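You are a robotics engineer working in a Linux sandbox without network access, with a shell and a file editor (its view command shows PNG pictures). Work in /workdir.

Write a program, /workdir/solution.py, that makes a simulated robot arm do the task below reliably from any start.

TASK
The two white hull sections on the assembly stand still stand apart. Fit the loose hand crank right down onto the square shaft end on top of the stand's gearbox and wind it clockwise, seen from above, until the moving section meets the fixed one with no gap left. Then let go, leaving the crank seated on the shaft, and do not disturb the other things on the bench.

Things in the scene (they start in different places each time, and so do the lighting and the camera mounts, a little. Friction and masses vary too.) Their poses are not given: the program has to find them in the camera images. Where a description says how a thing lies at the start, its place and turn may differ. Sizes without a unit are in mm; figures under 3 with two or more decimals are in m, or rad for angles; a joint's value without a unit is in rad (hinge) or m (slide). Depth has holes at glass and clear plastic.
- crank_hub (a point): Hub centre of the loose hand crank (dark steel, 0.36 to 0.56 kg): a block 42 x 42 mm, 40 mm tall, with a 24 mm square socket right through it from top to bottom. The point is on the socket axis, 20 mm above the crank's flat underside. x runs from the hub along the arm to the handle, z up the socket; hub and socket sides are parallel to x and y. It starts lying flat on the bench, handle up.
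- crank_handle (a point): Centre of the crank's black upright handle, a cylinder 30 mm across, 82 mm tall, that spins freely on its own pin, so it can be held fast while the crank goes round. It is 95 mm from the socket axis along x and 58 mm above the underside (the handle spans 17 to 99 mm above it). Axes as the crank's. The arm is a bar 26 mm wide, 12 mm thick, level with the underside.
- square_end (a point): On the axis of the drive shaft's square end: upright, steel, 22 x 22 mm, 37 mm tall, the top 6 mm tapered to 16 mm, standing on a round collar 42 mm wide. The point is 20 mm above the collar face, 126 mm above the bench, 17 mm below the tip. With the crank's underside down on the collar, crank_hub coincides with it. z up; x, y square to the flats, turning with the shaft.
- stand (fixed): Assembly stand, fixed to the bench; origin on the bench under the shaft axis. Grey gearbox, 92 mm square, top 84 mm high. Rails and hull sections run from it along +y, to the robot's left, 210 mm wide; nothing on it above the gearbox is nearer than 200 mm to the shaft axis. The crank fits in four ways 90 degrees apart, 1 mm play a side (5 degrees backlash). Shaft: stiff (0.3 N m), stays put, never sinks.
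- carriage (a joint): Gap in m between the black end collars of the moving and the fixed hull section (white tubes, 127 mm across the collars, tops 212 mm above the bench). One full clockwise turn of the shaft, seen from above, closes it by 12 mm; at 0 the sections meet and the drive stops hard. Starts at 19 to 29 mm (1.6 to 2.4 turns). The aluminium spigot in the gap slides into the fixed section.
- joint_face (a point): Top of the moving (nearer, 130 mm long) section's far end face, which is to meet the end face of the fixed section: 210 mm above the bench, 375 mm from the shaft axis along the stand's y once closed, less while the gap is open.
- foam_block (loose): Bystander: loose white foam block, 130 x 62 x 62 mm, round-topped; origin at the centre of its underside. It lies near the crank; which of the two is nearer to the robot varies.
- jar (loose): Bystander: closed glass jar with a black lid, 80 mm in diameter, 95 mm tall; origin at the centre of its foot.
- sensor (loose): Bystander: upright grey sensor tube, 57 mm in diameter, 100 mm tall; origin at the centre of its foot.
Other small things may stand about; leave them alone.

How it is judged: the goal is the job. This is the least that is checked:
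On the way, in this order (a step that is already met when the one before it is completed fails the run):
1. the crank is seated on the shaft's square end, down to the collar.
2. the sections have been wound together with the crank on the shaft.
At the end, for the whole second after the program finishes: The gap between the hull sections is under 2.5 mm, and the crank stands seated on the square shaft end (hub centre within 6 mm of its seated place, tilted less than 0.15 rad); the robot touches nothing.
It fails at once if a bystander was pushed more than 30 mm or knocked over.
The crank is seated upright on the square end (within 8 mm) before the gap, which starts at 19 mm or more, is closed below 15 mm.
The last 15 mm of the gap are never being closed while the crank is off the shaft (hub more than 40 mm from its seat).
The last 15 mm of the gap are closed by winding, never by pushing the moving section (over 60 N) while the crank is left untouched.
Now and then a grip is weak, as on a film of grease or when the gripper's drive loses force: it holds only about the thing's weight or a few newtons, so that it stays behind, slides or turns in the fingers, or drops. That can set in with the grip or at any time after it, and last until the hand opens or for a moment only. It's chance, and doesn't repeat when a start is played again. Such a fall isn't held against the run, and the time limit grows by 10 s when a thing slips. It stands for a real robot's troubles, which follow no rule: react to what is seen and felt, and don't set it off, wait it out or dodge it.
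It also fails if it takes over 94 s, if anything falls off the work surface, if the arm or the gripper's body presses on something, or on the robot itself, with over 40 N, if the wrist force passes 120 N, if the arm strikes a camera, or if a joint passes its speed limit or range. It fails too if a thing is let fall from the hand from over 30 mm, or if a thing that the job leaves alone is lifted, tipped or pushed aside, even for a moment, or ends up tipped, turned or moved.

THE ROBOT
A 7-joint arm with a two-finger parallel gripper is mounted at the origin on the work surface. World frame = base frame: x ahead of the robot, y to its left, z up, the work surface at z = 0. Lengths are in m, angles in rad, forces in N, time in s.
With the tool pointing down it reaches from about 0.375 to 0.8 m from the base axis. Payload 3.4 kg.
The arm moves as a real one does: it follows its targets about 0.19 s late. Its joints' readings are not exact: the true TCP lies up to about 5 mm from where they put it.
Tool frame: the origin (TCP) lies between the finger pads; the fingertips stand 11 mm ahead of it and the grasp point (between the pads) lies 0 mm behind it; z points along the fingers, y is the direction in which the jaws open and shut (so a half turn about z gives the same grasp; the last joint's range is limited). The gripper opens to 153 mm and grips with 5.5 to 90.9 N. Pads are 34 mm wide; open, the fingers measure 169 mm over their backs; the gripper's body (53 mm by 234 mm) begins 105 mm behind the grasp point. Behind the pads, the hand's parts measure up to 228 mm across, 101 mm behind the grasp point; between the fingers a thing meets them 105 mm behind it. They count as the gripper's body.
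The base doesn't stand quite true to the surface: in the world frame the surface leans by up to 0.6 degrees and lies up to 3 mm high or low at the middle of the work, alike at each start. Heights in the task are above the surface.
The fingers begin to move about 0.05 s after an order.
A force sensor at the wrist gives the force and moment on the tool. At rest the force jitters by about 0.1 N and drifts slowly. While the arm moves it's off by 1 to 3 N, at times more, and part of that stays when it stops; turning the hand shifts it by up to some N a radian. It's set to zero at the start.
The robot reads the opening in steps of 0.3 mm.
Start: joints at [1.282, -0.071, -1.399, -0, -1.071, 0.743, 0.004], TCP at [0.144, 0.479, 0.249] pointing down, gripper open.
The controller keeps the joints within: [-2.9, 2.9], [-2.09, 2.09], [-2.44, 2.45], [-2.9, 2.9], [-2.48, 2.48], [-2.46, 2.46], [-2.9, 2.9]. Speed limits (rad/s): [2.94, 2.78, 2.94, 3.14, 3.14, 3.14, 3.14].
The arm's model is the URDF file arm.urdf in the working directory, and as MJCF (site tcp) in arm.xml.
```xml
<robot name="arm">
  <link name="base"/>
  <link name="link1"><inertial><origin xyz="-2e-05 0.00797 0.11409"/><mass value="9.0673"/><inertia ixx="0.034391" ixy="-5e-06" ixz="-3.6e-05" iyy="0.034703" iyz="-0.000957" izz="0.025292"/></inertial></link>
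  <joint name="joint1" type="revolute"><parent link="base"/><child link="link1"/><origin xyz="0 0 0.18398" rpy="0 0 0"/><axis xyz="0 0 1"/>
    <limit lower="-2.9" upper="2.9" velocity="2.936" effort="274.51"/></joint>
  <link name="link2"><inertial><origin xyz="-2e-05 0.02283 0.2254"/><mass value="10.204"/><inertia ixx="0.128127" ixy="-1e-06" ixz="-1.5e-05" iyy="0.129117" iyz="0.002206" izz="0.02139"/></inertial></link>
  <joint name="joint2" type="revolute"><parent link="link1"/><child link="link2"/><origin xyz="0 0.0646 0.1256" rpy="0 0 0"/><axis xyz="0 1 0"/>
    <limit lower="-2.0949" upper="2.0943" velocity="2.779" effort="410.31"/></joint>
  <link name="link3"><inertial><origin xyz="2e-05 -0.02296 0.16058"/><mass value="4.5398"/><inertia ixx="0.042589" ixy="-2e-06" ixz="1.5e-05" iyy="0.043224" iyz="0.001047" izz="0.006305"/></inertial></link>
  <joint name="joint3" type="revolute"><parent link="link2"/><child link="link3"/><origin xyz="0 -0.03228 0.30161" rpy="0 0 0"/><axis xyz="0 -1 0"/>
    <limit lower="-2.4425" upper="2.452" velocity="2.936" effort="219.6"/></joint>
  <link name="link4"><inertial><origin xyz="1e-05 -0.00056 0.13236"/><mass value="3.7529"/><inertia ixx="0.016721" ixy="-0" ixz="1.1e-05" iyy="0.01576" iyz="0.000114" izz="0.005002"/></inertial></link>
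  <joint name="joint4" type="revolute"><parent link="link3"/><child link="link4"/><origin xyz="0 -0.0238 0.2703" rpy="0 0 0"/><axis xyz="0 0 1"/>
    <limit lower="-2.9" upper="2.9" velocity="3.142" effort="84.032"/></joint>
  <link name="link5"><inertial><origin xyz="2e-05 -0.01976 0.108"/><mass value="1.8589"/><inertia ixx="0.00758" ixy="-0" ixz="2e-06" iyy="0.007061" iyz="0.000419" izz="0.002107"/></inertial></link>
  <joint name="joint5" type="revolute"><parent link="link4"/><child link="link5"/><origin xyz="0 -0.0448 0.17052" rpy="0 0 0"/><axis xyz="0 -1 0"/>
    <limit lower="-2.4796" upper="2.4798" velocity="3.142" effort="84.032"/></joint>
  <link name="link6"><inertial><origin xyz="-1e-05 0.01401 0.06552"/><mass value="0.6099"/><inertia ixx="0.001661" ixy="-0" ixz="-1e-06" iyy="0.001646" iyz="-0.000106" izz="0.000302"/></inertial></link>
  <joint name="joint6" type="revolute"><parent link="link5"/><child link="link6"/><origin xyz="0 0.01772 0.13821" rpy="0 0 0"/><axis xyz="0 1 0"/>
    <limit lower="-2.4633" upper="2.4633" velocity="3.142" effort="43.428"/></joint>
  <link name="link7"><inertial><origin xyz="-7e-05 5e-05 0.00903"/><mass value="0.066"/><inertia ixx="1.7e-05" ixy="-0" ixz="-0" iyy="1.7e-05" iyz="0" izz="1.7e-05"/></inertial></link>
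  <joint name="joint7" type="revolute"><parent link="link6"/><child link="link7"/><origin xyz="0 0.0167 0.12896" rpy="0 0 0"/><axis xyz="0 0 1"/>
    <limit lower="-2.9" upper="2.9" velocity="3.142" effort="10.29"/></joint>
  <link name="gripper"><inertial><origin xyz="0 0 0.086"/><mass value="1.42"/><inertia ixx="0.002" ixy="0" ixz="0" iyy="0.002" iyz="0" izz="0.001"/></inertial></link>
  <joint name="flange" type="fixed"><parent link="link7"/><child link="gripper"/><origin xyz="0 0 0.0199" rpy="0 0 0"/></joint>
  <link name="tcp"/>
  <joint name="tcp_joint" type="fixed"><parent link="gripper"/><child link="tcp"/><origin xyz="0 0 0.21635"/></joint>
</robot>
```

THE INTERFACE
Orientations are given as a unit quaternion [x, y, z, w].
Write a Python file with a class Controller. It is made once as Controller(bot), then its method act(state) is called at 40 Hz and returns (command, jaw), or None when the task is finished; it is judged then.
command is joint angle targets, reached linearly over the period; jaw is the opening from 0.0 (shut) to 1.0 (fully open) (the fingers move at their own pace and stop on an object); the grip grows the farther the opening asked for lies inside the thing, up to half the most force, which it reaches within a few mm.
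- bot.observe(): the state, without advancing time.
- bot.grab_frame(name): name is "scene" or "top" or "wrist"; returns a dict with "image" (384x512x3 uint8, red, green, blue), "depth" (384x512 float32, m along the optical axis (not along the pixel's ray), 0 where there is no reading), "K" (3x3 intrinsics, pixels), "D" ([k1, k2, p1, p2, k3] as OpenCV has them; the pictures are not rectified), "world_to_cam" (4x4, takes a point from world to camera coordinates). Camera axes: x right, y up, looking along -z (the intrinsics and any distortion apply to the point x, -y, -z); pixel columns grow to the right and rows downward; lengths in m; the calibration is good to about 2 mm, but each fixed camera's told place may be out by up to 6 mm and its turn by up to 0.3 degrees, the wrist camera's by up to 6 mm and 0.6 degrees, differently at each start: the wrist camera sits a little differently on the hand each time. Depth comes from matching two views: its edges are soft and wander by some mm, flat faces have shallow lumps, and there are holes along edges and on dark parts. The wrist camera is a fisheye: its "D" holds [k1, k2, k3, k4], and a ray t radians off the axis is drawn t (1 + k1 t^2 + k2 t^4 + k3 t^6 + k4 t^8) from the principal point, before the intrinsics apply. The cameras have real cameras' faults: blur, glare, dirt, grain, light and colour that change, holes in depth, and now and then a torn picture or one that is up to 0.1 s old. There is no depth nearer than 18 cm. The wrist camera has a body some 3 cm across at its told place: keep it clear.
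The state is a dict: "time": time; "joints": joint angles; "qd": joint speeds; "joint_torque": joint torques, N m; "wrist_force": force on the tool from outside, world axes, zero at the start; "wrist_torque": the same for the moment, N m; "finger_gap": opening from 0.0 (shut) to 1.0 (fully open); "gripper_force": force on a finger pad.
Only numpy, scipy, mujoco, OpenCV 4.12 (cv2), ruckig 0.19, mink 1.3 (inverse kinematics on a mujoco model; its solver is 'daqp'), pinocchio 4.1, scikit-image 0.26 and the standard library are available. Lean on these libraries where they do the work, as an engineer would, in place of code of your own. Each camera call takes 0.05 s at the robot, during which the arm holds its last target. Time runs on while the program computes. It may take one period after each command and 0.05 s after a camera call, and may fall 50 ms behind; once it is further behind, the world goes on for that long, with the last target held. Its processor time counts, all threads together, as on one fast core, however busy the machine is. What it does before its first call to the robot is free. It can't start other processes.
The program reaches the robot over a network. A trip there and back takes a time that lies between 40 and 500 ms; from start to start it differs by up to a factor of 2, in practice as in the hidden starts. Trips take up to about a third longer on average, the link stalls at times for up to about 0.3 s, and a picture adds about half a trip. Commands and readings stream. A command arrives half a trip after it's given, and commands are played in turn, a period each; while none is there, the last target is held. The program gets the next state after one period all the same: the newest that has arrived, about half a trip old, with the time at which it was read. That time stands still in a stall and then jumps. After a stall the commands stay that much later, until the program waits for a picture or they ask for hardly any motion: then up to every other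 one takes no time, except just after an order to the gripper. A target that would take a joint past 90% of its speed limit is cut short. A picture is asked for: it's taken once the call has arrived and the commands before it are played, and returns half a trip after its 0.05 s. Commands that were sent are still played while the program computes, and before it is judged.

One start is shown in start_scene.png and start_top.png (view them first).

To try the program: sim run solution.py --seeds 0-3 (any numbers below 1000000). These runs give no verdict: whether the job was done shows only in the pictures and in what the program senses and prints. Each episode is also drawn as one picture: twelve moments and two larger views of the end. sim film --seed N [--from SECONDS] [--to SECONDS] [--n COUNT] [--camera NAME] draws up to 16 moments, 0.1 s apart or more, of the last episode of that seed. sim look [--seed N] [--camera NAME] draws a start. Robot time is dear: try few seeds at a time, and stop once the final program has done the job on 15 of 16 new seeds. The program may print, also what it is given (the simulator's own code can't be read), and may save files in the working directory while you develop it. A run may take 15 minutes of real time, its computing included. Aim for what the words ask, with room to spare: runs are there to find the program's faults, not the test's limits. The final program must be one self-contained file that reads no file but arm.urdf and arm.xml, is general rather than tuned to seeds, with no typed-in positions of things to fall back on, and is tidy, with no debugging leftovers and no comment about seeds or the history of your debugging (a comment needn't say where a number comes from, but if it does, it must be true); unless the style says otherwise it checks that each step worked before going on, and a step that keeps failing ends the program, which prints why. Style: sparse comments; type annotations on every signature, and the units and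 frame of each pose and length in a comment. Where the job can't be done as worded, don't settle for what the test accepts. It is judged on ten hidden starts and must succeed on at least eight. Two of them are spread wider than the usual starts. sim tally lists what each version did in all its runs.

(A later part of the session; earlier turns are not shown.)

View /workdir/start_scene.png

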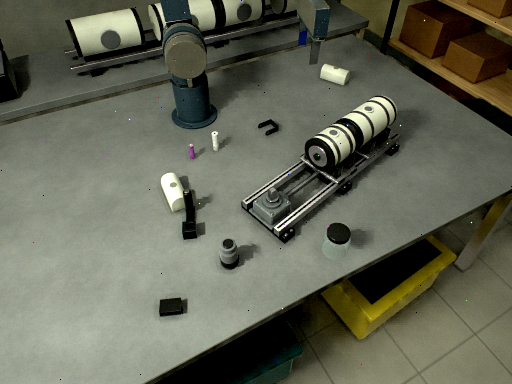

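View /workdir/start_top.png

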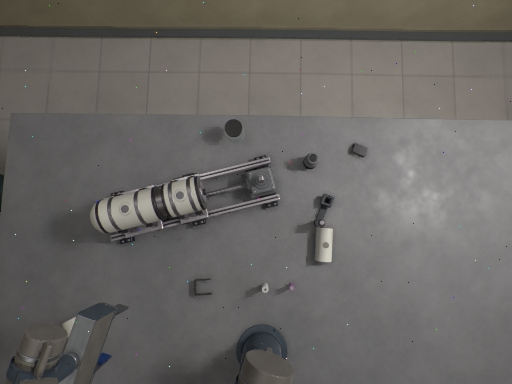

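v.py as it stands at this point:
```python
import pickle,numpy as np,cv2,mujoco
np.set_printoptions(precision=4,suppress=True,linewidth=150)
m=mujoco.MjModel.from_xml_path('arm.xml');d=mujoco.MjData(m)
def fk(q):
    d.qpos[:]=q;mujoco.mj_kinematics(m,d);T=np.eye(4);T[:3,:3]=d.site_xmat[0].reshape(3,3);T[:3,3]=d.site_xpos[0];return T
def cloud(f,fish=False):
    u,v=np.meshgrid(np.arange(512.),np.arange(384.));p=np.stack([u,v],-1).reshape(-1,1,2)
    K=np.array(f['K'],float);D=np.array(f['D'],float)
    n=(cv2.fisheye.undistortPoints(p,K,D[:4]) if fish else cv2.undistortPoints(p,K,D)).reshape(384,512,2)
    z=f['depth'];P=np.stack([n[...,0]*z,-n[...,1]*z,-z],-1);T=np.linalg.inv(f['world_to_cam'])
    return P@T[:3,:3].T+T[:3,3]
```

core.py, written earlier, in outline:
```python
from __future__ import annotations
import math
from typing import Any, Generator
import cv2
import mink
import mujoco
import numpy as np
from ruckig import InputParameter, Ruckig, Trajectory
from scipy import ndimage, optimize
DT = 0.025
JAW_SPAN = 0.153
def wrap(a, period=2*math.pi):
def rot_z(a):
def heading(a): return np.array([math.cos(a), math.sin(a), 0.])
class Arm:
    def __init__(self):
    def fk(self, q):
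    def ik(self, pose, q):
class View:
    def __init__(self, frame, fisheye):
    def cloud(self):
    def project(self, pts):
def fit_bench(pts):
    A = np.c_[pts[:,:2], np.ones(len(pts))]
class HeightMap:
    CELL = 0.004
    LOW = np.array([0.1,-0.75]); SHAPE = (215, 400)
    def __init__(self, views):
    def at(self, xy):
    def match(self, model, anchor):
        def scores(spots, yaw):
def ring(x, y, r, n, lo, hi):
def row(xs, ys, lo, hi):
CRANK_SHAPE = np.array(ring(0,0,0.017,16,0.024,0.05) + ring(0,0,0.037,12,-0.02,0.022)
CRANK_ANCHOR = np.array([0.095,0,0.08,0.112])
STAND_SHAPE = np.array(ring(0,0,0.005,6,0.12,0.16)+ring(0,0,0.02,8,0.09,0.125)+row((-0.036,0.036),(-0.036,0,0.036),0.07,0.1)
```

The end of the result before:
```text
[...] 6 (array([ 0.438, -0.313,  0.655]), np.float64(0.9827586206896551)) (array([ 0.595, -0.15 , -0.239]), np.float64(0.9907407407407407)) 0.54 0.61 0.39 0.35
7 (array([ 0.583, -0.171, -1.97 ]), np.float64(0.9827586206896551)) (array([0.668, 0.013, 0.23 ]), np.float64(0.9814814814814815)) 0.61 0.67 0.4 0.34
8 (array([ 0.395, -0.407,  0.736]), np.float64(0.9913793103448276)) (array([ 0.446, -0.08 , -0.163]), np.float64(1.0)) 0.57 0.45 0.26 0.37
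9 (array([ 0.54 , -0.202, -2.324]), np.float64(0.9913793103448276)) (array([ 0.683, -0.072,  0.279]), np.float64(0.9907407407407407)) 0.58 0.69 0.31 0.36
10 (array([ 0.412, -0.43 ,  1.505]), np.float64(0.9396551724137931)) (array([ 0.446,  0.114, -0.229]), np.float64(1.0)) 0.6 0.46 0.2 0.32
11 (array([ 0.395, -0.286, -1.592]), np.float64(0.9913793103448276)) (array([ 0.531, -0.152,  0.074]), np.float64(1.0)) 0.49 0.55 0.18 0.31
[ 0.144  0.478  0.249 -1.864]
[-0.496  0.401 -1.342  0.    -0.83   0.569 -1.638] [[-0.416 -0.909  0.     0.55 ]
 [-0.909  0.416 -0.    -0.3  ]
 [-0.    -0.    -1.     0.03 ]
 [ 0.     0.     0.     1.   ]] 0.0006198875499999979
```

```bash
cd /workdir; cat > base_tail.py <<'E'

import pickle, time
class Base:
    def __init__(self, bot):
        self.bot = bot; self.arm = Arm(); self.state = bot.observe()
        self.q = np.array(self.state["joints"]); T = self.arm.fk(self.q)
        self.pose = np.r_[T[:3,3], math.atan2(T[1,0],T[0,0])]; self.jaw = 1.0
        self.log=[]; self.frames=[]; self.tag=''
        self.job = self.run()
    def act(self, state):
        self.state = state
        out = next(self.job, None)
        self.log.append((self.tag, dict(state), self.pose.copy(), self.q.copy(), self.jaw))
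        if out is None: pickle.dump((self.log,self.frames,self.info), open(f'data/run_{time.time_ns()}.pkl','wb'))
        return out
    def step(self, pose):
        self.pose = np.array(pose); self.q = self.arm.ik(self.pose, self.q)
        yield self.q, self.jaw
    def wait(self, t):
        for _ in range(round(t/DT)): yield self.q, self.jaw
    def move(self, xyz, yaw, speed=0.45):
        inp = InputParameter(4); inp.current_position = self.pose; inp.target_position = np.r_[xyz,yaw]
        inp.max_velocity=[speed]*3+[1.8]; inp.max_acceleration=[1.2]*3+[5]; inp.max_jerk=[8]*3+[30]
        tr = Trajectory(4); Ruckig(4).calculate(inp,tr)
        for k in range(1, math.ceil(tr.duration/DT)+1):
            yield from self.step(tr.at_time(min(k*DT,tr.duration))[0])
    def snap(self, tag, name='wrist', n=1):
        yield from self.wait(0.5)
        for _ in range(n):
            self.frames.append((tag, self.bot.grab_frame(name), self.bot.observe()))
def near_yaw(xy, yaw, period):
    mid = math.atan2(xy[1],xy[0]) - math.pi
    return mid + wrap(yaw-mid, period)
E
cat > e1_tail.py <<'E'
class Controller(Base):
    def run(self):
        H = HeightMap([View(self.bot.grab_frame('top'),False) for _ in range(2)])
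        c,_ = H.match(CRANK_SHAPE,CRANK_ANCHOR); s,_ = H.match(STAND_SHAPE,STAND_ANCHOR)
        self.info=dict(c=c,s=s,plane=H.plane); print(c,s)
        S=np.r_[s[:2],0]; ey=heading(s[2]+math.pi/2); up=np.array([0,0,1.]); C=np.r_[c[:2],0]
        y=near_yaw(S,s[2],math.pi)
        yield from self.move(self.pose[:3]+0.03*up,self.pose[3])
        yield from self.move(S+0.385*ey+0.26*up+0.05*heading(y),y)
        yield from self.snap('gap',n=2)
        yield from self.move(S+0.26*up+0.03*heading(y),y)
        yield from self.snap('shaft_hi')
        yield from self.move(S+0.17*up,y)
        yield from self.snap('shaft_lo',n=2)
        yield from self.move(S+0.17*up+0.06*heading(y),y)
        yield from self.snap('shaft_lo2',n=2)
        y=near_yaw(C,c[2],math.pi)
        yield from self.move(C+0.17*up,y)
        yield from self.snap('crank_hi')
        self.jaw=0.075/JAW_SPAN
        yield from self.move(C+0.085*up,y)
        yield from self.snap('crank_lo',n=2)
        yield from self.move(C+0.024*up,y,0.1)
        yield from self.snap('crank_at')
        self.jaw=0.0; self.tag='close'
        yield from self.wait(1.0)
        yield from self.snap('held0'); self.tag='lift'
        yield from self.move(C+0.05*up,y,0.1)
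        yield from self.snap('held',n=2)
        yield from self.move(C+0.024*up,y,0.1)
        self.tag='press'
        for k in range(150):
            yield from self.step(self.pose-[0,0,0.0001,0])
            if self.state['wrist_force'][2]>12: break
        yield from self.wait(0.5)
        self.jaw=0.075/JAW_SPAN
        yield from self.wait(0.5)
E
cat core.py base_tail.py e1_tail.py > e1.py; sim run e1.py --seeds 1-3; ls data pics
```

```text
seed 1: ran (19.14 s, 0.29 s of it while the program computed)
  peaks (forces smoothed over 0.04 s; joint_speed as a share of its limit): {'wrist_N': 18.72, 'joint_speed': 0.4}
  printed:
    [ 0.59746628 -0.27533287 -3.02084266] [ 0.4609607   0.09781946 -0.02693622]
seed 2: ran (19.31 s, 0.21 s of it while the program computed)
  peaks (forces smoothed over 0.04 s; joint_speed as a share of its limit): {'wrist_N': 22.72, 'joint_speed': 0.47}
  printed:
    [ 0.34021826 -0.31209415  1.04941301] [ 0.51282771 -0.12127029  0.14151144]
seed 3: ran (18.51 s, 0.23 s of it while the program computed)
  peaks (forces smoothed over 0.04 s; joint_speed as a share of its limit): {'wrist_N': 19.64, 'joint_speed': 0.49}
  printed:
    [ 0.57284806 -0.38978897 -2.5021121 ] [ 0.62597017 -0.1600527  -0.03156428]
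seed 1 drawn, picture: /workdir/pics/film_15_1.png
seed 2 drawn, picture: /workdir/pics/film_15_2.png
seed 3 drawn, picture: /workdir/pics/film_15_3.png
3 run
data:
run_1799218070608160810.pkl
run_1799218072220648940.pkl
run_1799218072531082256.pkl
s0.pkl
s1.pkl
s10.pkl
s11.pkl
s2.pkl
s3.pkl
s4.pkl
s5.pkl
s6.pkl
s7.pkl
s8.pkl
s9.pkl

pics:
film_15_1.png
film_15_2.png
film_15_3.png
look_1.png
look_2.png
look_3.png
look_4.png
look_5.png
look_6.png
look_7.png
```

```bash
cd /workdir; i=0; for f in data/run_1*.pkl; do mv $f data/e$i.pkl; i=$((i+1)); done; python -c "
from v import *
for i in range(3):
    log,fr,info=pickle.load(open(f'data/e{i}.pkl','rb'));print(info)
    d={t:f for t,f,s in fr}
    im=[d[t]['image'] for t in d]
    im=[(255*(x/255.)**.7).astype('u1') for x in im]
    cv2.imwrite(f'm{i}.png',np.vstack([np.hstack(im[k:k+3]) for k in (0,3,6)])[...,::-1])
"
```

View /workdir/m0.png

View /workdir/m1.png

```text
{'c': array([ 0.5728, -0.3898, -2.5021]), 's': array([ 0.626 , -0.1601, -0.0316]), 'plane': array([-0.0039, -0.0054,  0.0056])}
{'c': array([ 0.3402, -0.3121,  1.0494]), 's': array([ 0.5128, -0.1213,  0.1415]), 'plane': array([-0.0013, -0.0016,  0.0045])}
{'c': array([ 0.5975, -0.2753, -3.0208]), 's': array([ 0.461 ,  0.0978, -0.0269]), 'plane': array([-0.0066,  0.0022, -0.0017])}
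```

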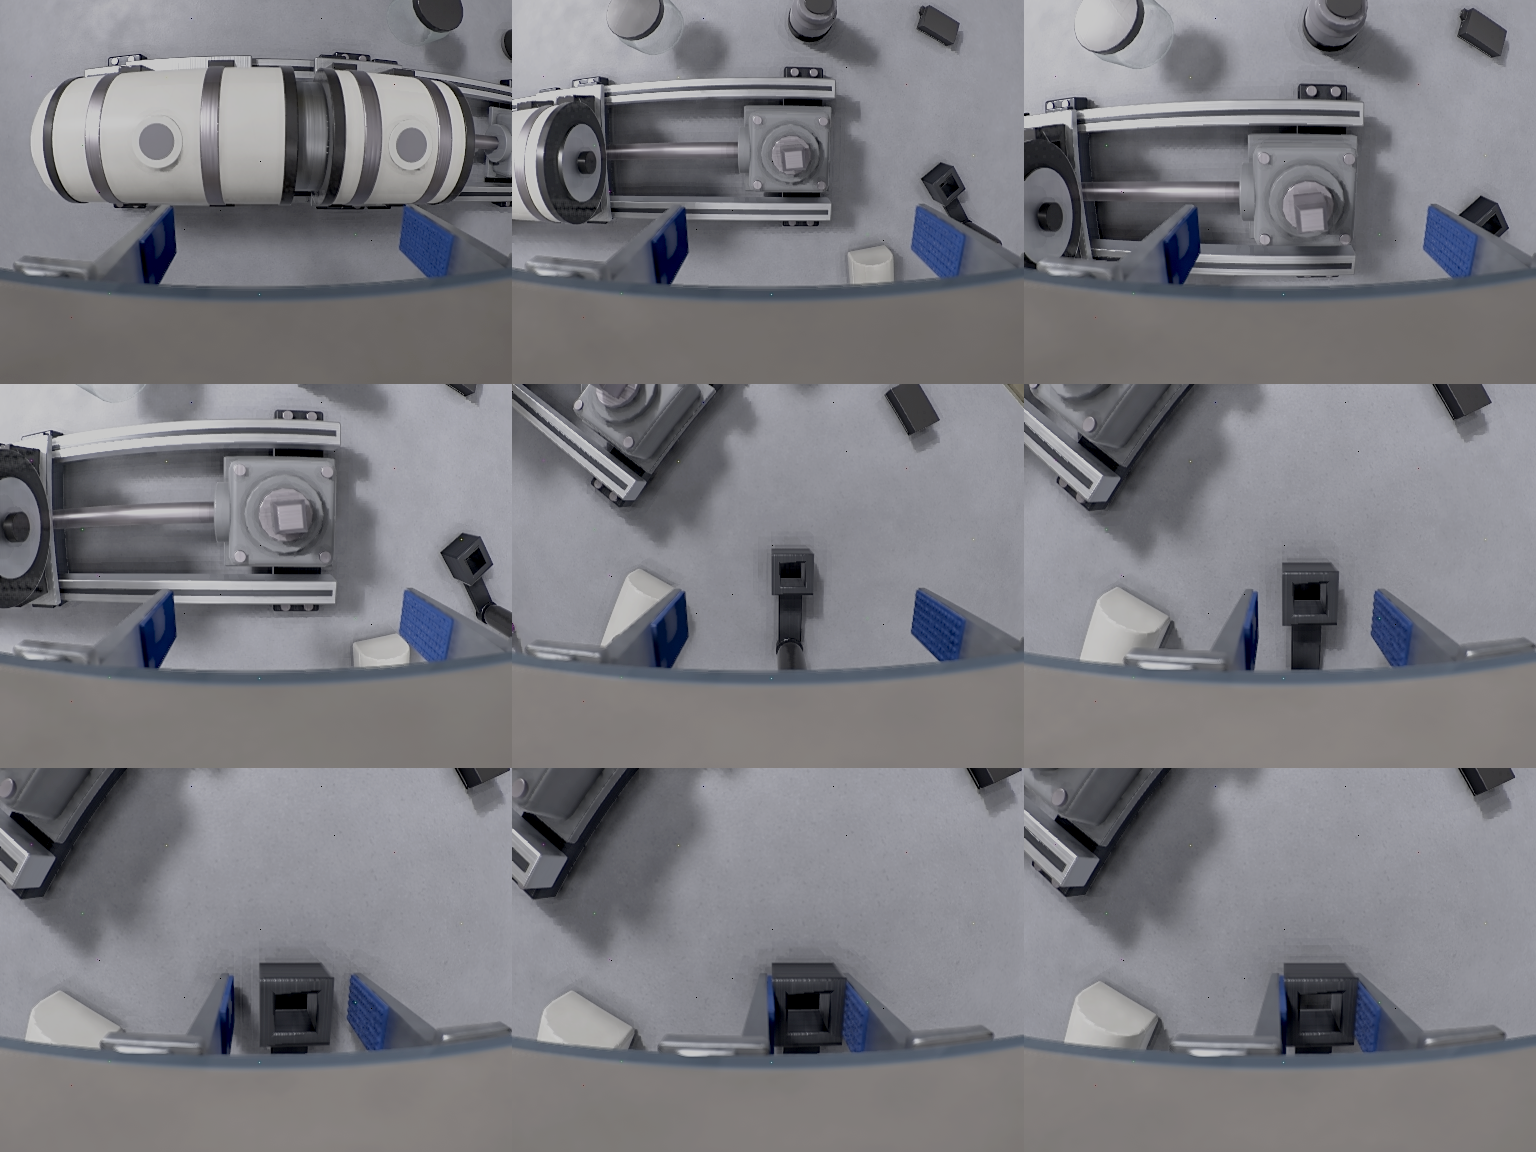

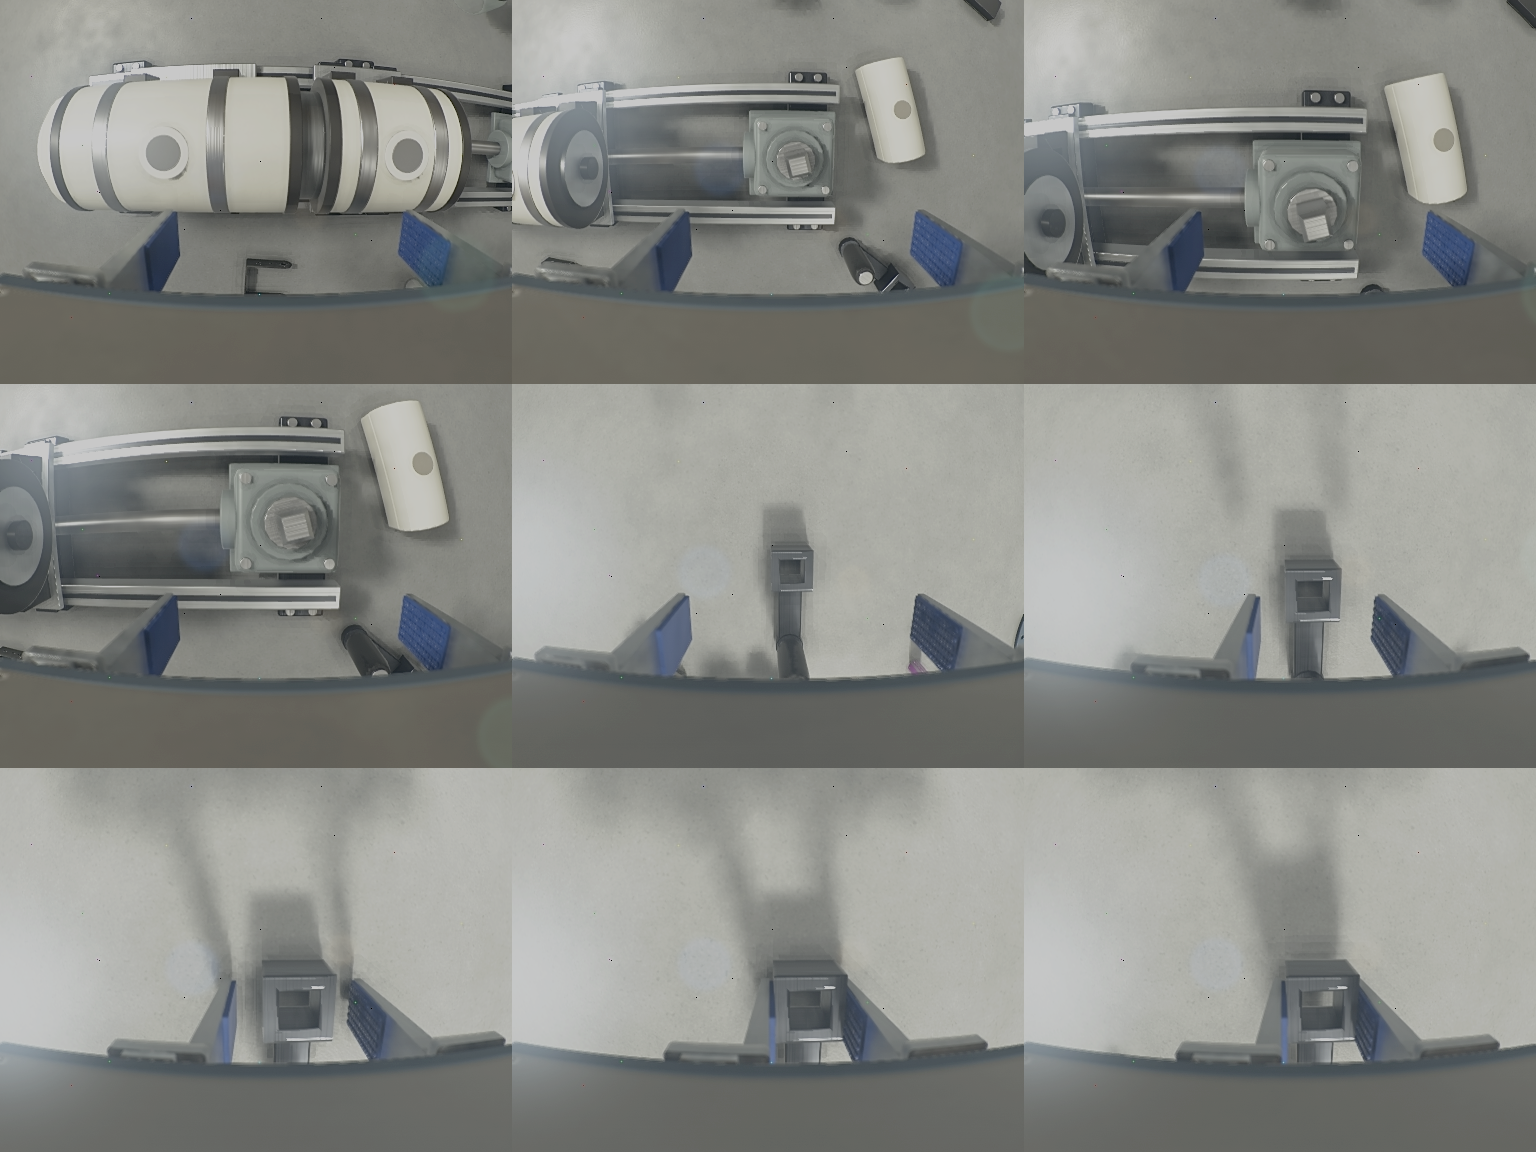

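```bash
cd /workdir; cat > t3.py <<'E'
from v import *
import matplotlib; matplotlib.use('Agg'); import matplotlib.pyplot as plt
E
python t3.py; cat > t3.py <<'E'
from v import *
rows=[]
for i in range(3):
    log,fr,info=pickle.load(open(f'data/e{i}.pkl','rb'))
    d={t:f for t,f,s in fr};r=[]
    for t,(u,v),zr in (('shaft_lo',(285,205),(.08,.15)),('shaft_lo2',(290,135),(.08,.15)),('held',(300,240),(.02,.08))):
        f=d[t];sl=np.s_[v-50:v+50,u-50:u+50];im=f['image'][sl][...,::-1];im=cv2.normalize(im,None,0,255,cv2.NORM_MINMAX)
        P=cloud(f,True)[sl];c=cv2.applyColorMap(np.clip((P[...,2]-zr[0])/(zr[1]-zr[0])*255,0,255).astype('u1'),cv2.COLORMAP_TURBO);c[f['depth'][sl]==0]=0
        r+=[cv2.resize(im,None,fx=3,fy=3,interpolation=cv2.INTER_CUBIC),cv2.resize(c,None,fx=3,fy=3,interpolation=0)]
    rows.append(np.hstack(r))
    print('---')
    for k,(tag,s,p,q,j) in enumerate(log):
        if i==0 and (tag=='press' and k%3==0 or tag in('close','lift') and k%8==0): print(tag,round(s['time'],3),(fk(s['joints'])[:3,3]-p[:3])*1000,round(p[2],4),s['wrist_force'].round(1),s['wrist_torque'].round(2),round(s['finger_gap']*153,1),round(s['gripper_force'],1))
    t=np.array([l[1]['time'] for l in log]);Q=np.array([l[3] for l in log]);J=np.array([l[1]['joints'] for l in log])
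    for lag in range(6,16): print(lag,np.abs(J[lag:]-Q[:-lag]).mean().round(5),end='; ')
    for t_,f,s in fr: print(t_,round(s['time'],2),s['wrist_force'].round(1),s['wrist_torque'].round(2),np.abs(s['qd']).max().round(3))
cv2.imwrite('m.png',np.vstack(rows))
E
python t3.py
```

View /workdir/m.png

```text
---
close 12.758 [ 0.1022 -0.0796  0.2778] 0.024 [ 0.2 -1.  -0.2] [-0.04 -0.01  0.01] 74.9 0.0
close 12.967 [ 0.1345 -0.1025  0.2996] 0.024 [ 1.5 -1.3 -1.5] [-0.08 -0.13  0.  ] 41.9 45.4
close 13.167 [ 0.1315 -0.1017  0.2853] 0.024 [ 0.  -0.6  1.4] [ 0.    0.02 -0.01] 41.9 45.4
close 13.367 [ 0.1299 -0.1035  0.2881] 0.024 [ 0.  -0.5  1.3] [0.01 0.02 0.  ] 41.9 45.4
close 13.567 [ 0.1323 -0.1013  0.2792] 0.024 [-0.4 -0.2  3.8] [ 0.07  0.09 -0.01] 41.9 45.4
close 13.767 [ 0.1299 -0.0989  0.2727] 0.024 [-0.6 -0.2  5.2] [ 0.1   0.13 -0.01] 41.9 45.4
close 13.967 [ 0.1314 -0.1027  0.2726] 0.024 [-0.4 -0.1  5.1] [ 0.1   0.14 -0.01] 41.9 45.4
lift 14.167 [ 0.1325 -0.1006  0.2548] 0.024 [-0.5 -0.   5.1] [ 0.1   0.13 -0.01] 41.9 45.4
lift 14.483 [  0.1338  -0.1044 -11.0419] 0.0353 [-0.4 -0.   5.1] [ 0.11  0.13 -0.01] 41.9 45.4
lift 14.675 [ -1.831    1.2295 -21.6417] 0.0497 [ 0.  -1.6 -5.7] [ 0.08 -0.09  0.  ] 41.9 45.4
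lift 14.883 [ 0.8354 -0.5726 -2.6475] 0.05 [-0.1 -1.4 -2.1] [ 0.02 -0.15  0.01] 41.9 45.4
lift 15.083 [ 0.6134 -0.4241  0.6535] 0.05 [-0.  -1.3 -4. ] [ 0.05 -0.12  0.01] 41.9 45.4
lift 15.275 [ 0.0833 -0.0657  0.2397] 0.05 [ 0.2 -1.1 -3.9] [ 0.04 -0.13  0.01] 41.9 45.4
lift 15.717 [-0.0572  0.0287 11.266 ] 0.0387 [ 0.7 -1.3 -3.8] [ 0.04 -0.14  0.01] 41.9 45.4
lift 15.917 [ 0.5094 -0.3542 18.6045] 0.0243 [ 0.3 -1.4 -3.8] [ 0.02 -0.15  0.01] 41.9 45.4
press 16.067 [-0.8094  0.5403  5.3961] 0.0237 [-1.3 -1.3 -6.3] [ 0.04 -0.14  0.01] 41.9 45.4
press 16.142 [-1.5183  1.0154  1.1806] 0.0234 [-0.3 -1.  -5. ] [ 0.06 -0.1   0.01] 41.9 45.4
press 16.217 [-1.0878  0.7077  0.9564] 0.0234 [-0.9  0.1  0.4] [ 0.23  0.2  -0.01] 41.9 45.4
press 16.292 [-0.1396  0.0611  0.8819] 0.0234 [-1.3  0.3  6.4] [ 0.15  0.26 -0.03] 41.9 45.4
press 16.367 [-0.1369  0.0572  0.8814] 0.0234 [-1.7  0.6  6.6] [ 0.25  0.4  -0.04] 41.9 45.4
press 16.442 [ 0.0267 -0.0576  0.8804] 0.0234 [-1.3  0.1  5.6] [ 0.12  0.29 -0.05] 41.9 45.4
press 16.517 [ 0.1179 -0.1175  0.8758] 0.0234 [-1.3  0.1  5.3] [ 0.13  0.31 -0.05] 41.9 45.4
press 16.592 [ 0.1352 -0.1299  0.8779] 0.0234 [-1.3  0.1  5.4] [ 0.13  0.31 -0.06] 41.9 45.4
press 16.667 [ 0.1502 -0.1404  0.8715] 0.0234 [-1.3  0.1  5.4] [ 0.13  0.31 -0.06] 41.9 45.4
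press 16.742 [ 0.1645 -0.1455  0.8774] 0.0234 [-1.2 -0.   5.2] [ 0.12  0.31 -0.06] 41.9 45.4
press 16.817 [ 0.3866 -0.2989  0.7148] 0.0234 [ 0.5 -1.3  0.1] [-0.06 -0.03  0.  ] 48.1 0.0
press 16.892 [ 0.2467 -0.2052  0.3281] 0.0234 [-0.  -0.6 -0.6] [-0.03  0.    0.  ] 62.4 0.0
press 16.967 [ 0.0869 -0.0938  0.0329] 0.0234 [ 0.3 -0.8 -0. ] [-0.04 -0.01  0.  ] 72.3 0.0
press 17.042 [ 0.0088 -0.0413 -0.0899] 0.0234 [ 0.3 -0.8 -0. ] [-0.03 -0.01  0.  ] 74.4 0.0
press 17.117 [ 0.0077 -0.0414 -0.0965] 0.0234 [ 0.4 -0.9 -0.3] [-0.04 -0.01  0.01] 74.9 0.0
6 0.00879; 7 0.00674; 8 0.00469; 9 0.00273; 10 0.00143; 11 0.0025; 12 0.00433; 13 0.0063; 14 0.00832; 15 0.01037; gap 3.09 [-0.3 -2.  -0.4] [-0.04 -0.02  0.01] 0.009
gap 3.21 [ 0.2 -2.3 -0.4] [-0.04 -0.02  0.01] 0.009
shaft_hi 5.22 [ 0.2 -2.3 -0.3] [-0.05 -0.02  0.01] 0.006
shaft_lo 6.57 [ 0.2 -1.8  0.1] [-0.05 -0.01  0.01] 0.008
shaft_lo 6.68 [ 0.1 -1.7 -0. ] [-0.05 -0.    0.01] 0.003
shaft_lo2 7.92 [ 0.2 -2.2 -0.1] [-0.05 -0.01  0.02] 0.01
shaft_lo2 8.05 [ 0.4 -2.2 -0.2] [-0.05 -0.01  0.02] 0.007
crank_hi 9.72 [ 0.4 -1.  -0.2] [-0.03 -0.01  0.01] 0.005
crank_lo 11.07 [ 0.3 -0.8 -0.5] [-0.04 -0.01  0.01] 0.004
crank_lo 11.19 [ 0.5 -0.7 -0.3] [-0.04 -0.01  0.01] 0.005
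crank_at 12.67 [ 0.3 -1.  -0.2] [-0.04 -0.01  0.01] 0.001
held0 14.28 [-0.4 -0.   5.2] [ 0.1   0.13 -0.01] 0.001
held 15.39 [ 0.5 -0.9 -3.9] [ 0.04 -0.13  0.01] 0.002
held 15.52 [ 0.5 -1.1 -3.9] [ 0.05 -0.13  0.01] 0.002
---
6 0.00965; 7 0.00781; 8 0.00597; 9 0.00412; 10 0.00236; 11 0.00124; 12 0.00239; 13 0.00406; 14 0.00585; 15 0.00767; gap 2.78 [-1.8 -1.  -0.4] [-0.   -0.02  0.03] 0.007
gap 2.93 [-1.9 -0.9 -0.3] [-0.01 -0.02  0.03] 0.007
shaft_hi 4.96 [-2.  -1.2 -0.2] [-0.01 -0.02  0.03] 0.008
shaft_lo 6.33 [-1.7 -1.2 -0.1] [-0.02 -0.02  0.03] 0.008
shaft_lo 6.47 [-1.8 -1.1  0. ] [-0.02 -0.02  0.03] 0.002
shaft_lo2 7.74 [-1.8 -1.2 -0.3] [-0.02 -0.02  0.03] 0.01
shaft_lo2 7.89 [-1.9 -1.4 -0.2] [-0.02 -0.02  0.03] 0.008
crank_hi 10.31 [-3.1  2.  -0.3] [-0.05 -0.02 -0.01] 0.002
crank_lo 11.68 [-3.5  1.8 -0.1] [-0.05 -0.02 -0.  ] 0.005
crank_lo 11.82 [-3.2  1.7  0.3] [-0.04 -0.02 -0.  ] 0.003
crank_at 13.32 [-3.3  2.   0. ] [-0.05 -0.03 -0.01] 0.001
held0 14.97 [-4.   3.   6.1] [0.21 0.16 0.03] 0.002
held 16.12 [-3.4  2.2 -4.4] [-0.19  0.05 -0.01] 0.002
held 16.27 [-3.3  2.2 -4.6] [-0.19  0.05 -0.01] 0.001
---
6 0.01304; 7 0.01053; 8 0.00802; 9 0.00551; 10 0.00307; 11 0.00143; 12 0.00302; 13 0.00535; 14 0.00781; 15 0.01032; gap 2.98 [-7.1  0.2 -0.1] [-0.01  0.03  0.03] 0.004
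gap 3.12 [-6.6  0.2  0. ] [-0.01  0.03  0.03] 0.005
shaft_hi 5.17 [-6.6  0.2  0.2] [-0.01  0.03  0.03] 0.009
shaft_lo 6.53 [-6.8  0.3 -0.1] [-0.02  0.03  0.03] 0.007
shaft_lo 6.68 [-6.8  0.1 -0.1] [-0.02  0.03  0.03] 0.002
shaft_lo2 7.95 [-6.2  0.2  0.2] [-0.02  0.03  0.03] 0.01
shaft_lo2 8.1 [-6.5  0.1  0.3] [-0.01  0.03  0.03] 0.008
crank_hi 10.12 [-5.8 -0.3  0.3] [-0.03  0.02  0.02] 0.012
crank_lo 11.5 [-5.9 -0.5 -0.1] [-0.03  0.03  0.02] 0.005
crank_lo 11.65 [-5.9 -0.6 -0.1] [-0.03  0.02  0.03] 0.003
crank_at 13.15 [-6.  -0.3  0.1] [-0.03  0.03  0.03] 0.001
held0 14.8 [-7.1  0.   5.6] [0.02 0.29 0.  ] 0.002
held 15.95 [-6.1 -0.4 -5.3] [-0.   -0.14  0.02] 0.002
held 16.1 [-6.1 -0.4 -5.3] [-0.   -0.14  0.03] 0.001
Traceback (most recent call last):
  File "/workdir/t3.py", line 2, in <module>
    import matplotlib; matplotlib.use('Agg'); import matplotlib.pyplot as plt
    ^^^^^^^^^^^^^^^^^
ModuleNotFoundError: No module named 'matplotlib'
```

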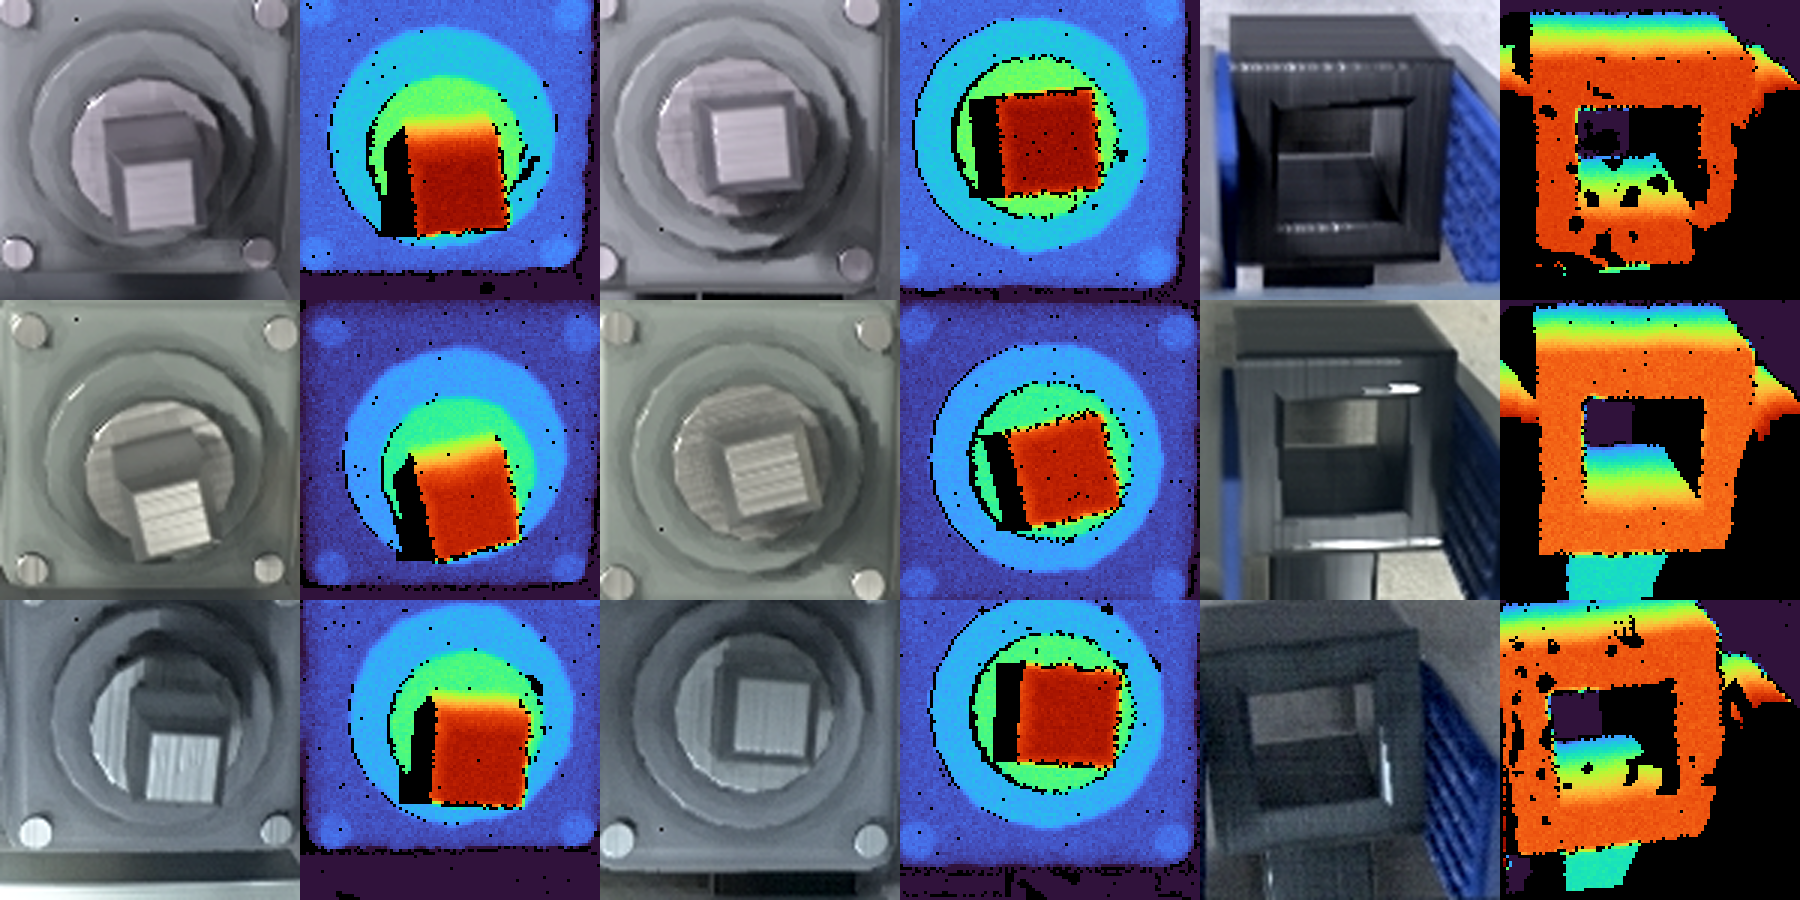

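```bash
cd /workdir; cat > t4.py <<'E'
from core import *
from v import cloud, fk
import pickle
np.set_printoptions(precision=2,suppress=True,linewidth=170)
def patch(view,img,c,yaw,xs,ys,interp=cv2.INTER_LINEAR):
    R=rot_z(yaw);g=c+xs[:,None,None]*R[:,0]+ys[None,:,None]*R[:,1]
    return cv2.remap(img,view.project(g).astype('f4'),None,interp)
def edgefit(view,img,c,yaw,halves,span,dy=8):
    ax=np.arange(-120,121)*0.00025;best=None
    for y in yaw+np.radians(np.arange(-dy,dy+.1,.5)):
        p=patch(view,img,c,y,ax,ax);sc=0;off=[]
        for A in (p,p.T):
            s=0;sh=np.arange(-14,15)
            for h in halves:
                n=round(h/0.00025);g=np.abs(np.gradient(ndimage.gaussian_filter1d(A[:,120-int(n*.8):121+int(n*.8)].mean(1),2)))
                s=s+g[120+n+sh]+g[120-n+sh]
            sc+=s.max();off.append(sh[s.argmax()]*0.00025)
        if best is None or sc>best[0]: best=(sc,c+rot_z(y)[:,:2]@off,y)
    return best
tiles=[]
for i in range(3):
    log,fr,info=pickle.load(open(f'data/e{i}.pkl','rb'));s=info['s'];c=info['c'];row=[]
    for t,f,st in fr:
        V=View(f,True);P=cloud(f,True);Z=P[...,2].astype('f4');ok=f['depth']>0;gray=cv2.cvtColor(f['image'],cv2.COLOR_RGB2GRAY).astype('f4')
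        if t=='gap':
            ey=heading(s[2]+math.pi/2);C=np.r_[s[:2],0]+.375*ey
            L=(P-C)@rot_z(s[2]);m=ok&(abs(L[...,0])<.012)&(abs(L[...,1]-.06)<.02);C[2]=np.median(Z[m])
            xs=np.arange(-60,61)*.0005;ys=np.arange(-200,141)*.0005
            a=patch(V,f['image'],C,s[2],xs,ys);z=patch(V,np.where(ok,Z,0).astype('f4'),C,s[2],xs,ys,0)
            z=cv2.applyColorMap(np.clip((z-C[2]+.025)/.03*255,0,255).astype('u1'),cv2.COLORMAP_TURBO)
            row=cv2.resize(np.vstack([a[...,::-1],z]),None,fx=1.7,fy=1.7);gp=row
            continue
        sh=t.startswith('shaft');g=s if sh else c;T=fk(st['joints'])
        z0=.143 if sh else (.04 if t!='held' else .066)
        m=ok&(np.linalg.norm(P[...,:2]-g[:2],axis=-1)<.025)&(abs(Z-z0)<.012)
        h,e=np.histogram(Z[m],np.arange(z0-.012,z0+.012,.001));zt=e[h.argmax()]+.0005;zt=np.median(Z[m&(abs(Z-zt)<.0015)])
        m&=abs(Z-zt)<.002
        C=np.r_[P[m][:,:2].mean(0),zt]
        lab=np.where(ok,(Z>zt-(.009 if sh else .003))*1.,.3).astype('f4')
        if sh:
            d=edgefit(V,lab,C-[0,0,.006],0,[.0115],0,45);e=edgefit(V,gray,np.r_[d[1][:2],zt],d[2],[.008],0)
        else:
            d=edgefit(V,lab,C,c[2],[.0115,.0215],0);e=edgefit(V,gray,d[1],d[2],[.0125,.021],0)
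        print(i,t.ljust(10),'cent',C*1000,'depth',d[1][:2]*1000,round(math.degrees(d[2]),1),round(d[0],2),'img',e[1][:2]*1000,round(math.degrees(e[2]),1),round(e[0],1),'tool',(np.linalg.inv(T)@np.r_[d[1],1])[:3]*1000,(np.linalg.inv(T)@np.r_[e[1],1])[:3]*1000)
    tiles.append(gp)
cv2.imwrite('m.png',np.hstack(tiles))
E
python t4.py
```

View /workdir/m.png

```text
0 shaft_hi   cent [ 628.03 -159.75  147.3 ] depth [ 628.57 -159.29] -4.0 0.33 img [ 628.07 -159.32] 4.0 30.7 tool [-32.41  -0.49 118.8 ] [-31.91  -0.53 112.8 ]
0 shaft_lo   cent [ 628.19 -159.5   147.16] depth [ 627.94 -159.51] 1.5 0.39 img [ 627.67 -159.28] 4.0 33.9 tool [-1.5   0.81 29.79] [-1.24  1.03 23.79]
0 shaft_lo   cent [ 628.15 -159.5   147.19] depth [ 627.92 -159.76] 2.5 0.42 img [ 627.63 -159.27] 4.0 32.3 tool [-1.73  0.51 29.44] [-1.44  0.98 23.44]
0 shaft_lo2  cent [ 627.68 -159.29  147.37] depth [ 627.72 -159.54] 9.0 0.36 img [ 627.45 -159.31] 4.0 34.1 tool [-61.38   0.56  28.13] [-61.1    0.79  22.13]
0 shaft_lo2  cent [ 627.49 -159.31  147.45] depth [ 627.24 -159.34] 7.0 0.35 img [ 627.49 -159.33] 4.5 36.4 tool [-61.21   0.74  28.06] [-61.45   0.77  22.06]
0 crank_hi   cent [ 572.9  -389.11   44.7 ] depth [ 573.91 -390.85] -142.9 0.56 img [ 573.1  -390.21] -142.9 21.0 tool [  0.2   -1.69 125.81] [  0.46  -0.69 125.81]
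0 crank_lo   cent [ 573.17 -389.22   44.81] depth [ 573.28 -389.77] -142.4 0.71 img [ 573.28 -389.77] -142.9 28.0 tool [-0.08  0.48 40.94] [-0.08  0.48 40.94]
0 crank_lo   cent [ 573.68 -389.13   44.79] depth [ 573.24 -389.79] -141.9 0.64 img [ 573.24 -389.79] -142.9 25.5 tool [-0.19  0.16 40.6 ] [-0.19  0.16 40.6 ]
0 crank_at   cent [ 574.24 -388.02   44.87] depth [ 572.73 -388.5 ] -143.9 0.66 img [ 573.15 -389.44] -141.9 21.9 tool [ -0.64   1.22 -20.59] [ -0.42   0.21 -20.59]
0 held0      cent [ 574.71 -387.41   44.85] depth [ 573.19 -389.14] -143.9 0.66 img [ 571.74 -387.75] -140.9 15.6 tool [ -0.62   0.46 -20.57] [ -0.28   2.45 -20.58]
0 held       cent [ 575.89 -386.93   70.7 ] depth [ 572.92 -388.79] -143.9 0.64 img [ 573.65 -389.8 ] -143.9 17.6 tool [ -0.66   0.77 -20.64] [ -0.65  -0.48 -20.64]
0 held       cent [ 574.69 -387.25   70.59] depth [ 572.84 -388.94] -143.4 0.63 img [ 573.77 -389.8 ] -143.9 15.7 tool [ -0.51   0.66 -20.58] [ -0.75  -0.59 -20.58]
1 shaft_hi   cent [ 509.53 -125.75  143.49] depth [ 508.22 -125.21] 22.5 0.3 img [ 508.84 -126.03] 23.0 32.4 tool [-24.61  -4.35 122.83] [-25.11  -5.26 116.83]
1 shaft_lo   cent [ 509.12 -124.77  143.55] depth [ 508.7 -124.4] 22.0 0.41 img [ 507.88 -125.02] 23.0 43.5 tool [ 5.01 -2.14 33.4 ] [ 5.91 -2.64 27.39]
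1 shaft_lo   cent [ 509.17 -124.73  143.6 ] depth [ 508.74 -124.37] 23.5 0.39 img [ 507.91 -124.99] 22.5 42.1 tool [ 4.68 -2.32 32.94] [ 5.58 -2.81 26.94]
1 shaft_lo2  cent [ 508.46 -125.47  143.85] depth [ 507.9  -125.43] 23.0 0.37 img [ 507.81 -125.2 ] 22.5 28.7 tool [-54.02  -3.36  31.93] [-53.96  -3.12  25.93]
1 shaft_lo2  cent [ 508.5  -125.42  143.81] depth [ 508.16 -125.3 ] 25.5 0.38 img [ 507.84 -125.16] 22.0 27.1 tool [-54.68  -3.29  31.9 ] [-54.37  -3.11  25.9 ]
1 crank_hi   cent [ 339.22 -313.12   41.37] depth [ 338.21 -313.43] 62.1 0.68 img [ 339.05 -311.9 ] 61.1 27.2 tool [ -2.83  -1.13 128.63] [ -1.08  -1.16 128.63]
1 crank_lo   cent [ 338.85 -313.03   41.49] depth [ 338.29 -313.  ] 59.6 0.74 img [ 338.19 -312.66] 61.1 32.7 tool [-1.59 -1.93 44.4 ] [-1.35 -2.19 44.4 ]
1 crank_lo   cent [ 339.12 -313.18   41.45] depth [ 338.03 -312.57] 60.6 0.77 img [ 338.25 -312.69] 61.1 32.8 tool [-1.44 -1.96 44.06] [-1.43 -1.71 44.06]
1 crank_at   cent [ 339.05 -313.47   41.59] depth [ 338.5  -312.89] 61.6 0.82 img [ 338.18 -312.44] 62.1 34.4 tool [ -1.49  -1.36 -17.21] [ -1.25  -1.87 -17.21]
1 held0      cent [ 339.15 -313.9    41.56] depth [ 338.95 -313.22] 60.6 0.74 img [ 338.63 -312.76] 62.1 27.4 tool [ -1.49  -0.8  -17.31] [ -1.26  -1.31 -17.31]
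1 held       cent [ 339.04 -313.67   67.37] depth [ 338.85 -312.99] 60.6 0.73 img [ 338.52 -312.53] 62.6 25.8 tool [ -1.38  -0.83 -17.39] [ -1.15  -1.34 -17.39]
1 held       cent [ 338.98 -313.98   67.34] depth [ 338.9  -313.08] 61.1 0.73 img [ 338.58 -312.62] 62.1 25.8 tool [ -1.44  -0.72 -17.35] [ -1.21  -1.23 -17.35]
2 shaft_hi   cent [469.51  93.76 145.28] depth [468.5   93.58] -4.0 0.35 img [469.    93.53] -5.5 38.1 tool [-37.72  -4.67 120.56] [-38.22  -4.7  114.56]
2 shaft_lo   cent [469.07  93.48 145.17] depth [469.09  93.73] -5.5 0.42 img [468.3  93.3] -5.5 44.5 tool [-7.7  -4.1  31.84] [-6.93 -4.54 25.84]
2 shaft_lo   cent [469.09  93.36 145.17] depth [469.1   93.61] -3.5 0.46 img [468.31  93.18] -5.5 43.9 tool [-8.03 -4.14 31.45] [-7.26 -4.58 25.45]
2 shaft_lo2  cent [468.46  93.77 145.39] depth [467.69  93.62] -7.0 0.35 img [468.19  93.57] -5.5 30.3 tool [-66.5   -4.    30.37] [-66.99  -4.03  24.37]
2 shaft_lo2  cent [468.41  93.77 145.54] depth [468.66  93.26] -0.5 0.37 img [468.18  93.56] -5.0 28.4 tool [-67.79  -4.34  30.24] [-67.3   -4.06  24.24]
2 crank_hi   cent [ 600.07 -277.     42.61] depth [ 603.99 -280.01] -172.6 0.5 img [ 603.29 -281.9 ] -170.6 19.0 tool [ -5.78  -5.93 128.28] [ -4.86  -7.72 128.28]
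2 crank_lo   cent [ 601.93 -276.66   42.72] depth [ 604.06 -279.81] -169.1 0.5 img [ 603.58 -281.42] -170.1 19.7 tool [-5.34 -4.75 43.11] [-4.67 -6.29 43.12]
2 crank_lo   cent [ 600.02 -277.01   42.68] depth [ 604.12 -279.78] -169.1 0.59 img [ 603.64 -281.39] -170.1 20.3 tool [-5.73 -5.   42.73] [-5.06 -6.54 42.73]
2 crank_at   cent [ 600.34 -277.05   42.74] depth [ 603.9  -279.98] -170.1 0.69 img [ 603.56 -281.05] -171.1 21.9 tool [ -5.72  -5.32 -18.45] [ -5.25  -6.33 -18.45]
2 held0      cent [ 599.4  -273.5    42.73] depth [ 600.89 -270.05] -166.6 0.65 img [ 600.7  -270.36] -166.6 14.5 tool [ -3.78   4.98 -18.49] [ -3.56   4.7  -18.49]
2 held       cent [ 599.67 -272.78   68.58] depth [ 600.53 -269.99] -166.1 0.68 img [ 599.85 -270.39] -168.1 16.6 tool [ -3.72   4.9  -18.55] [ -2.99   4.59 -18.55]
2 held       cent [ 599.78 -272.93   68.47] depth [ 600.68 -270.16] -167.1 0.68 img [ 599.95 -270.32] -167.6 16.1 tool [ -3.87   4.7  -18.48] [ -3.13   4.63 -18.48]
```

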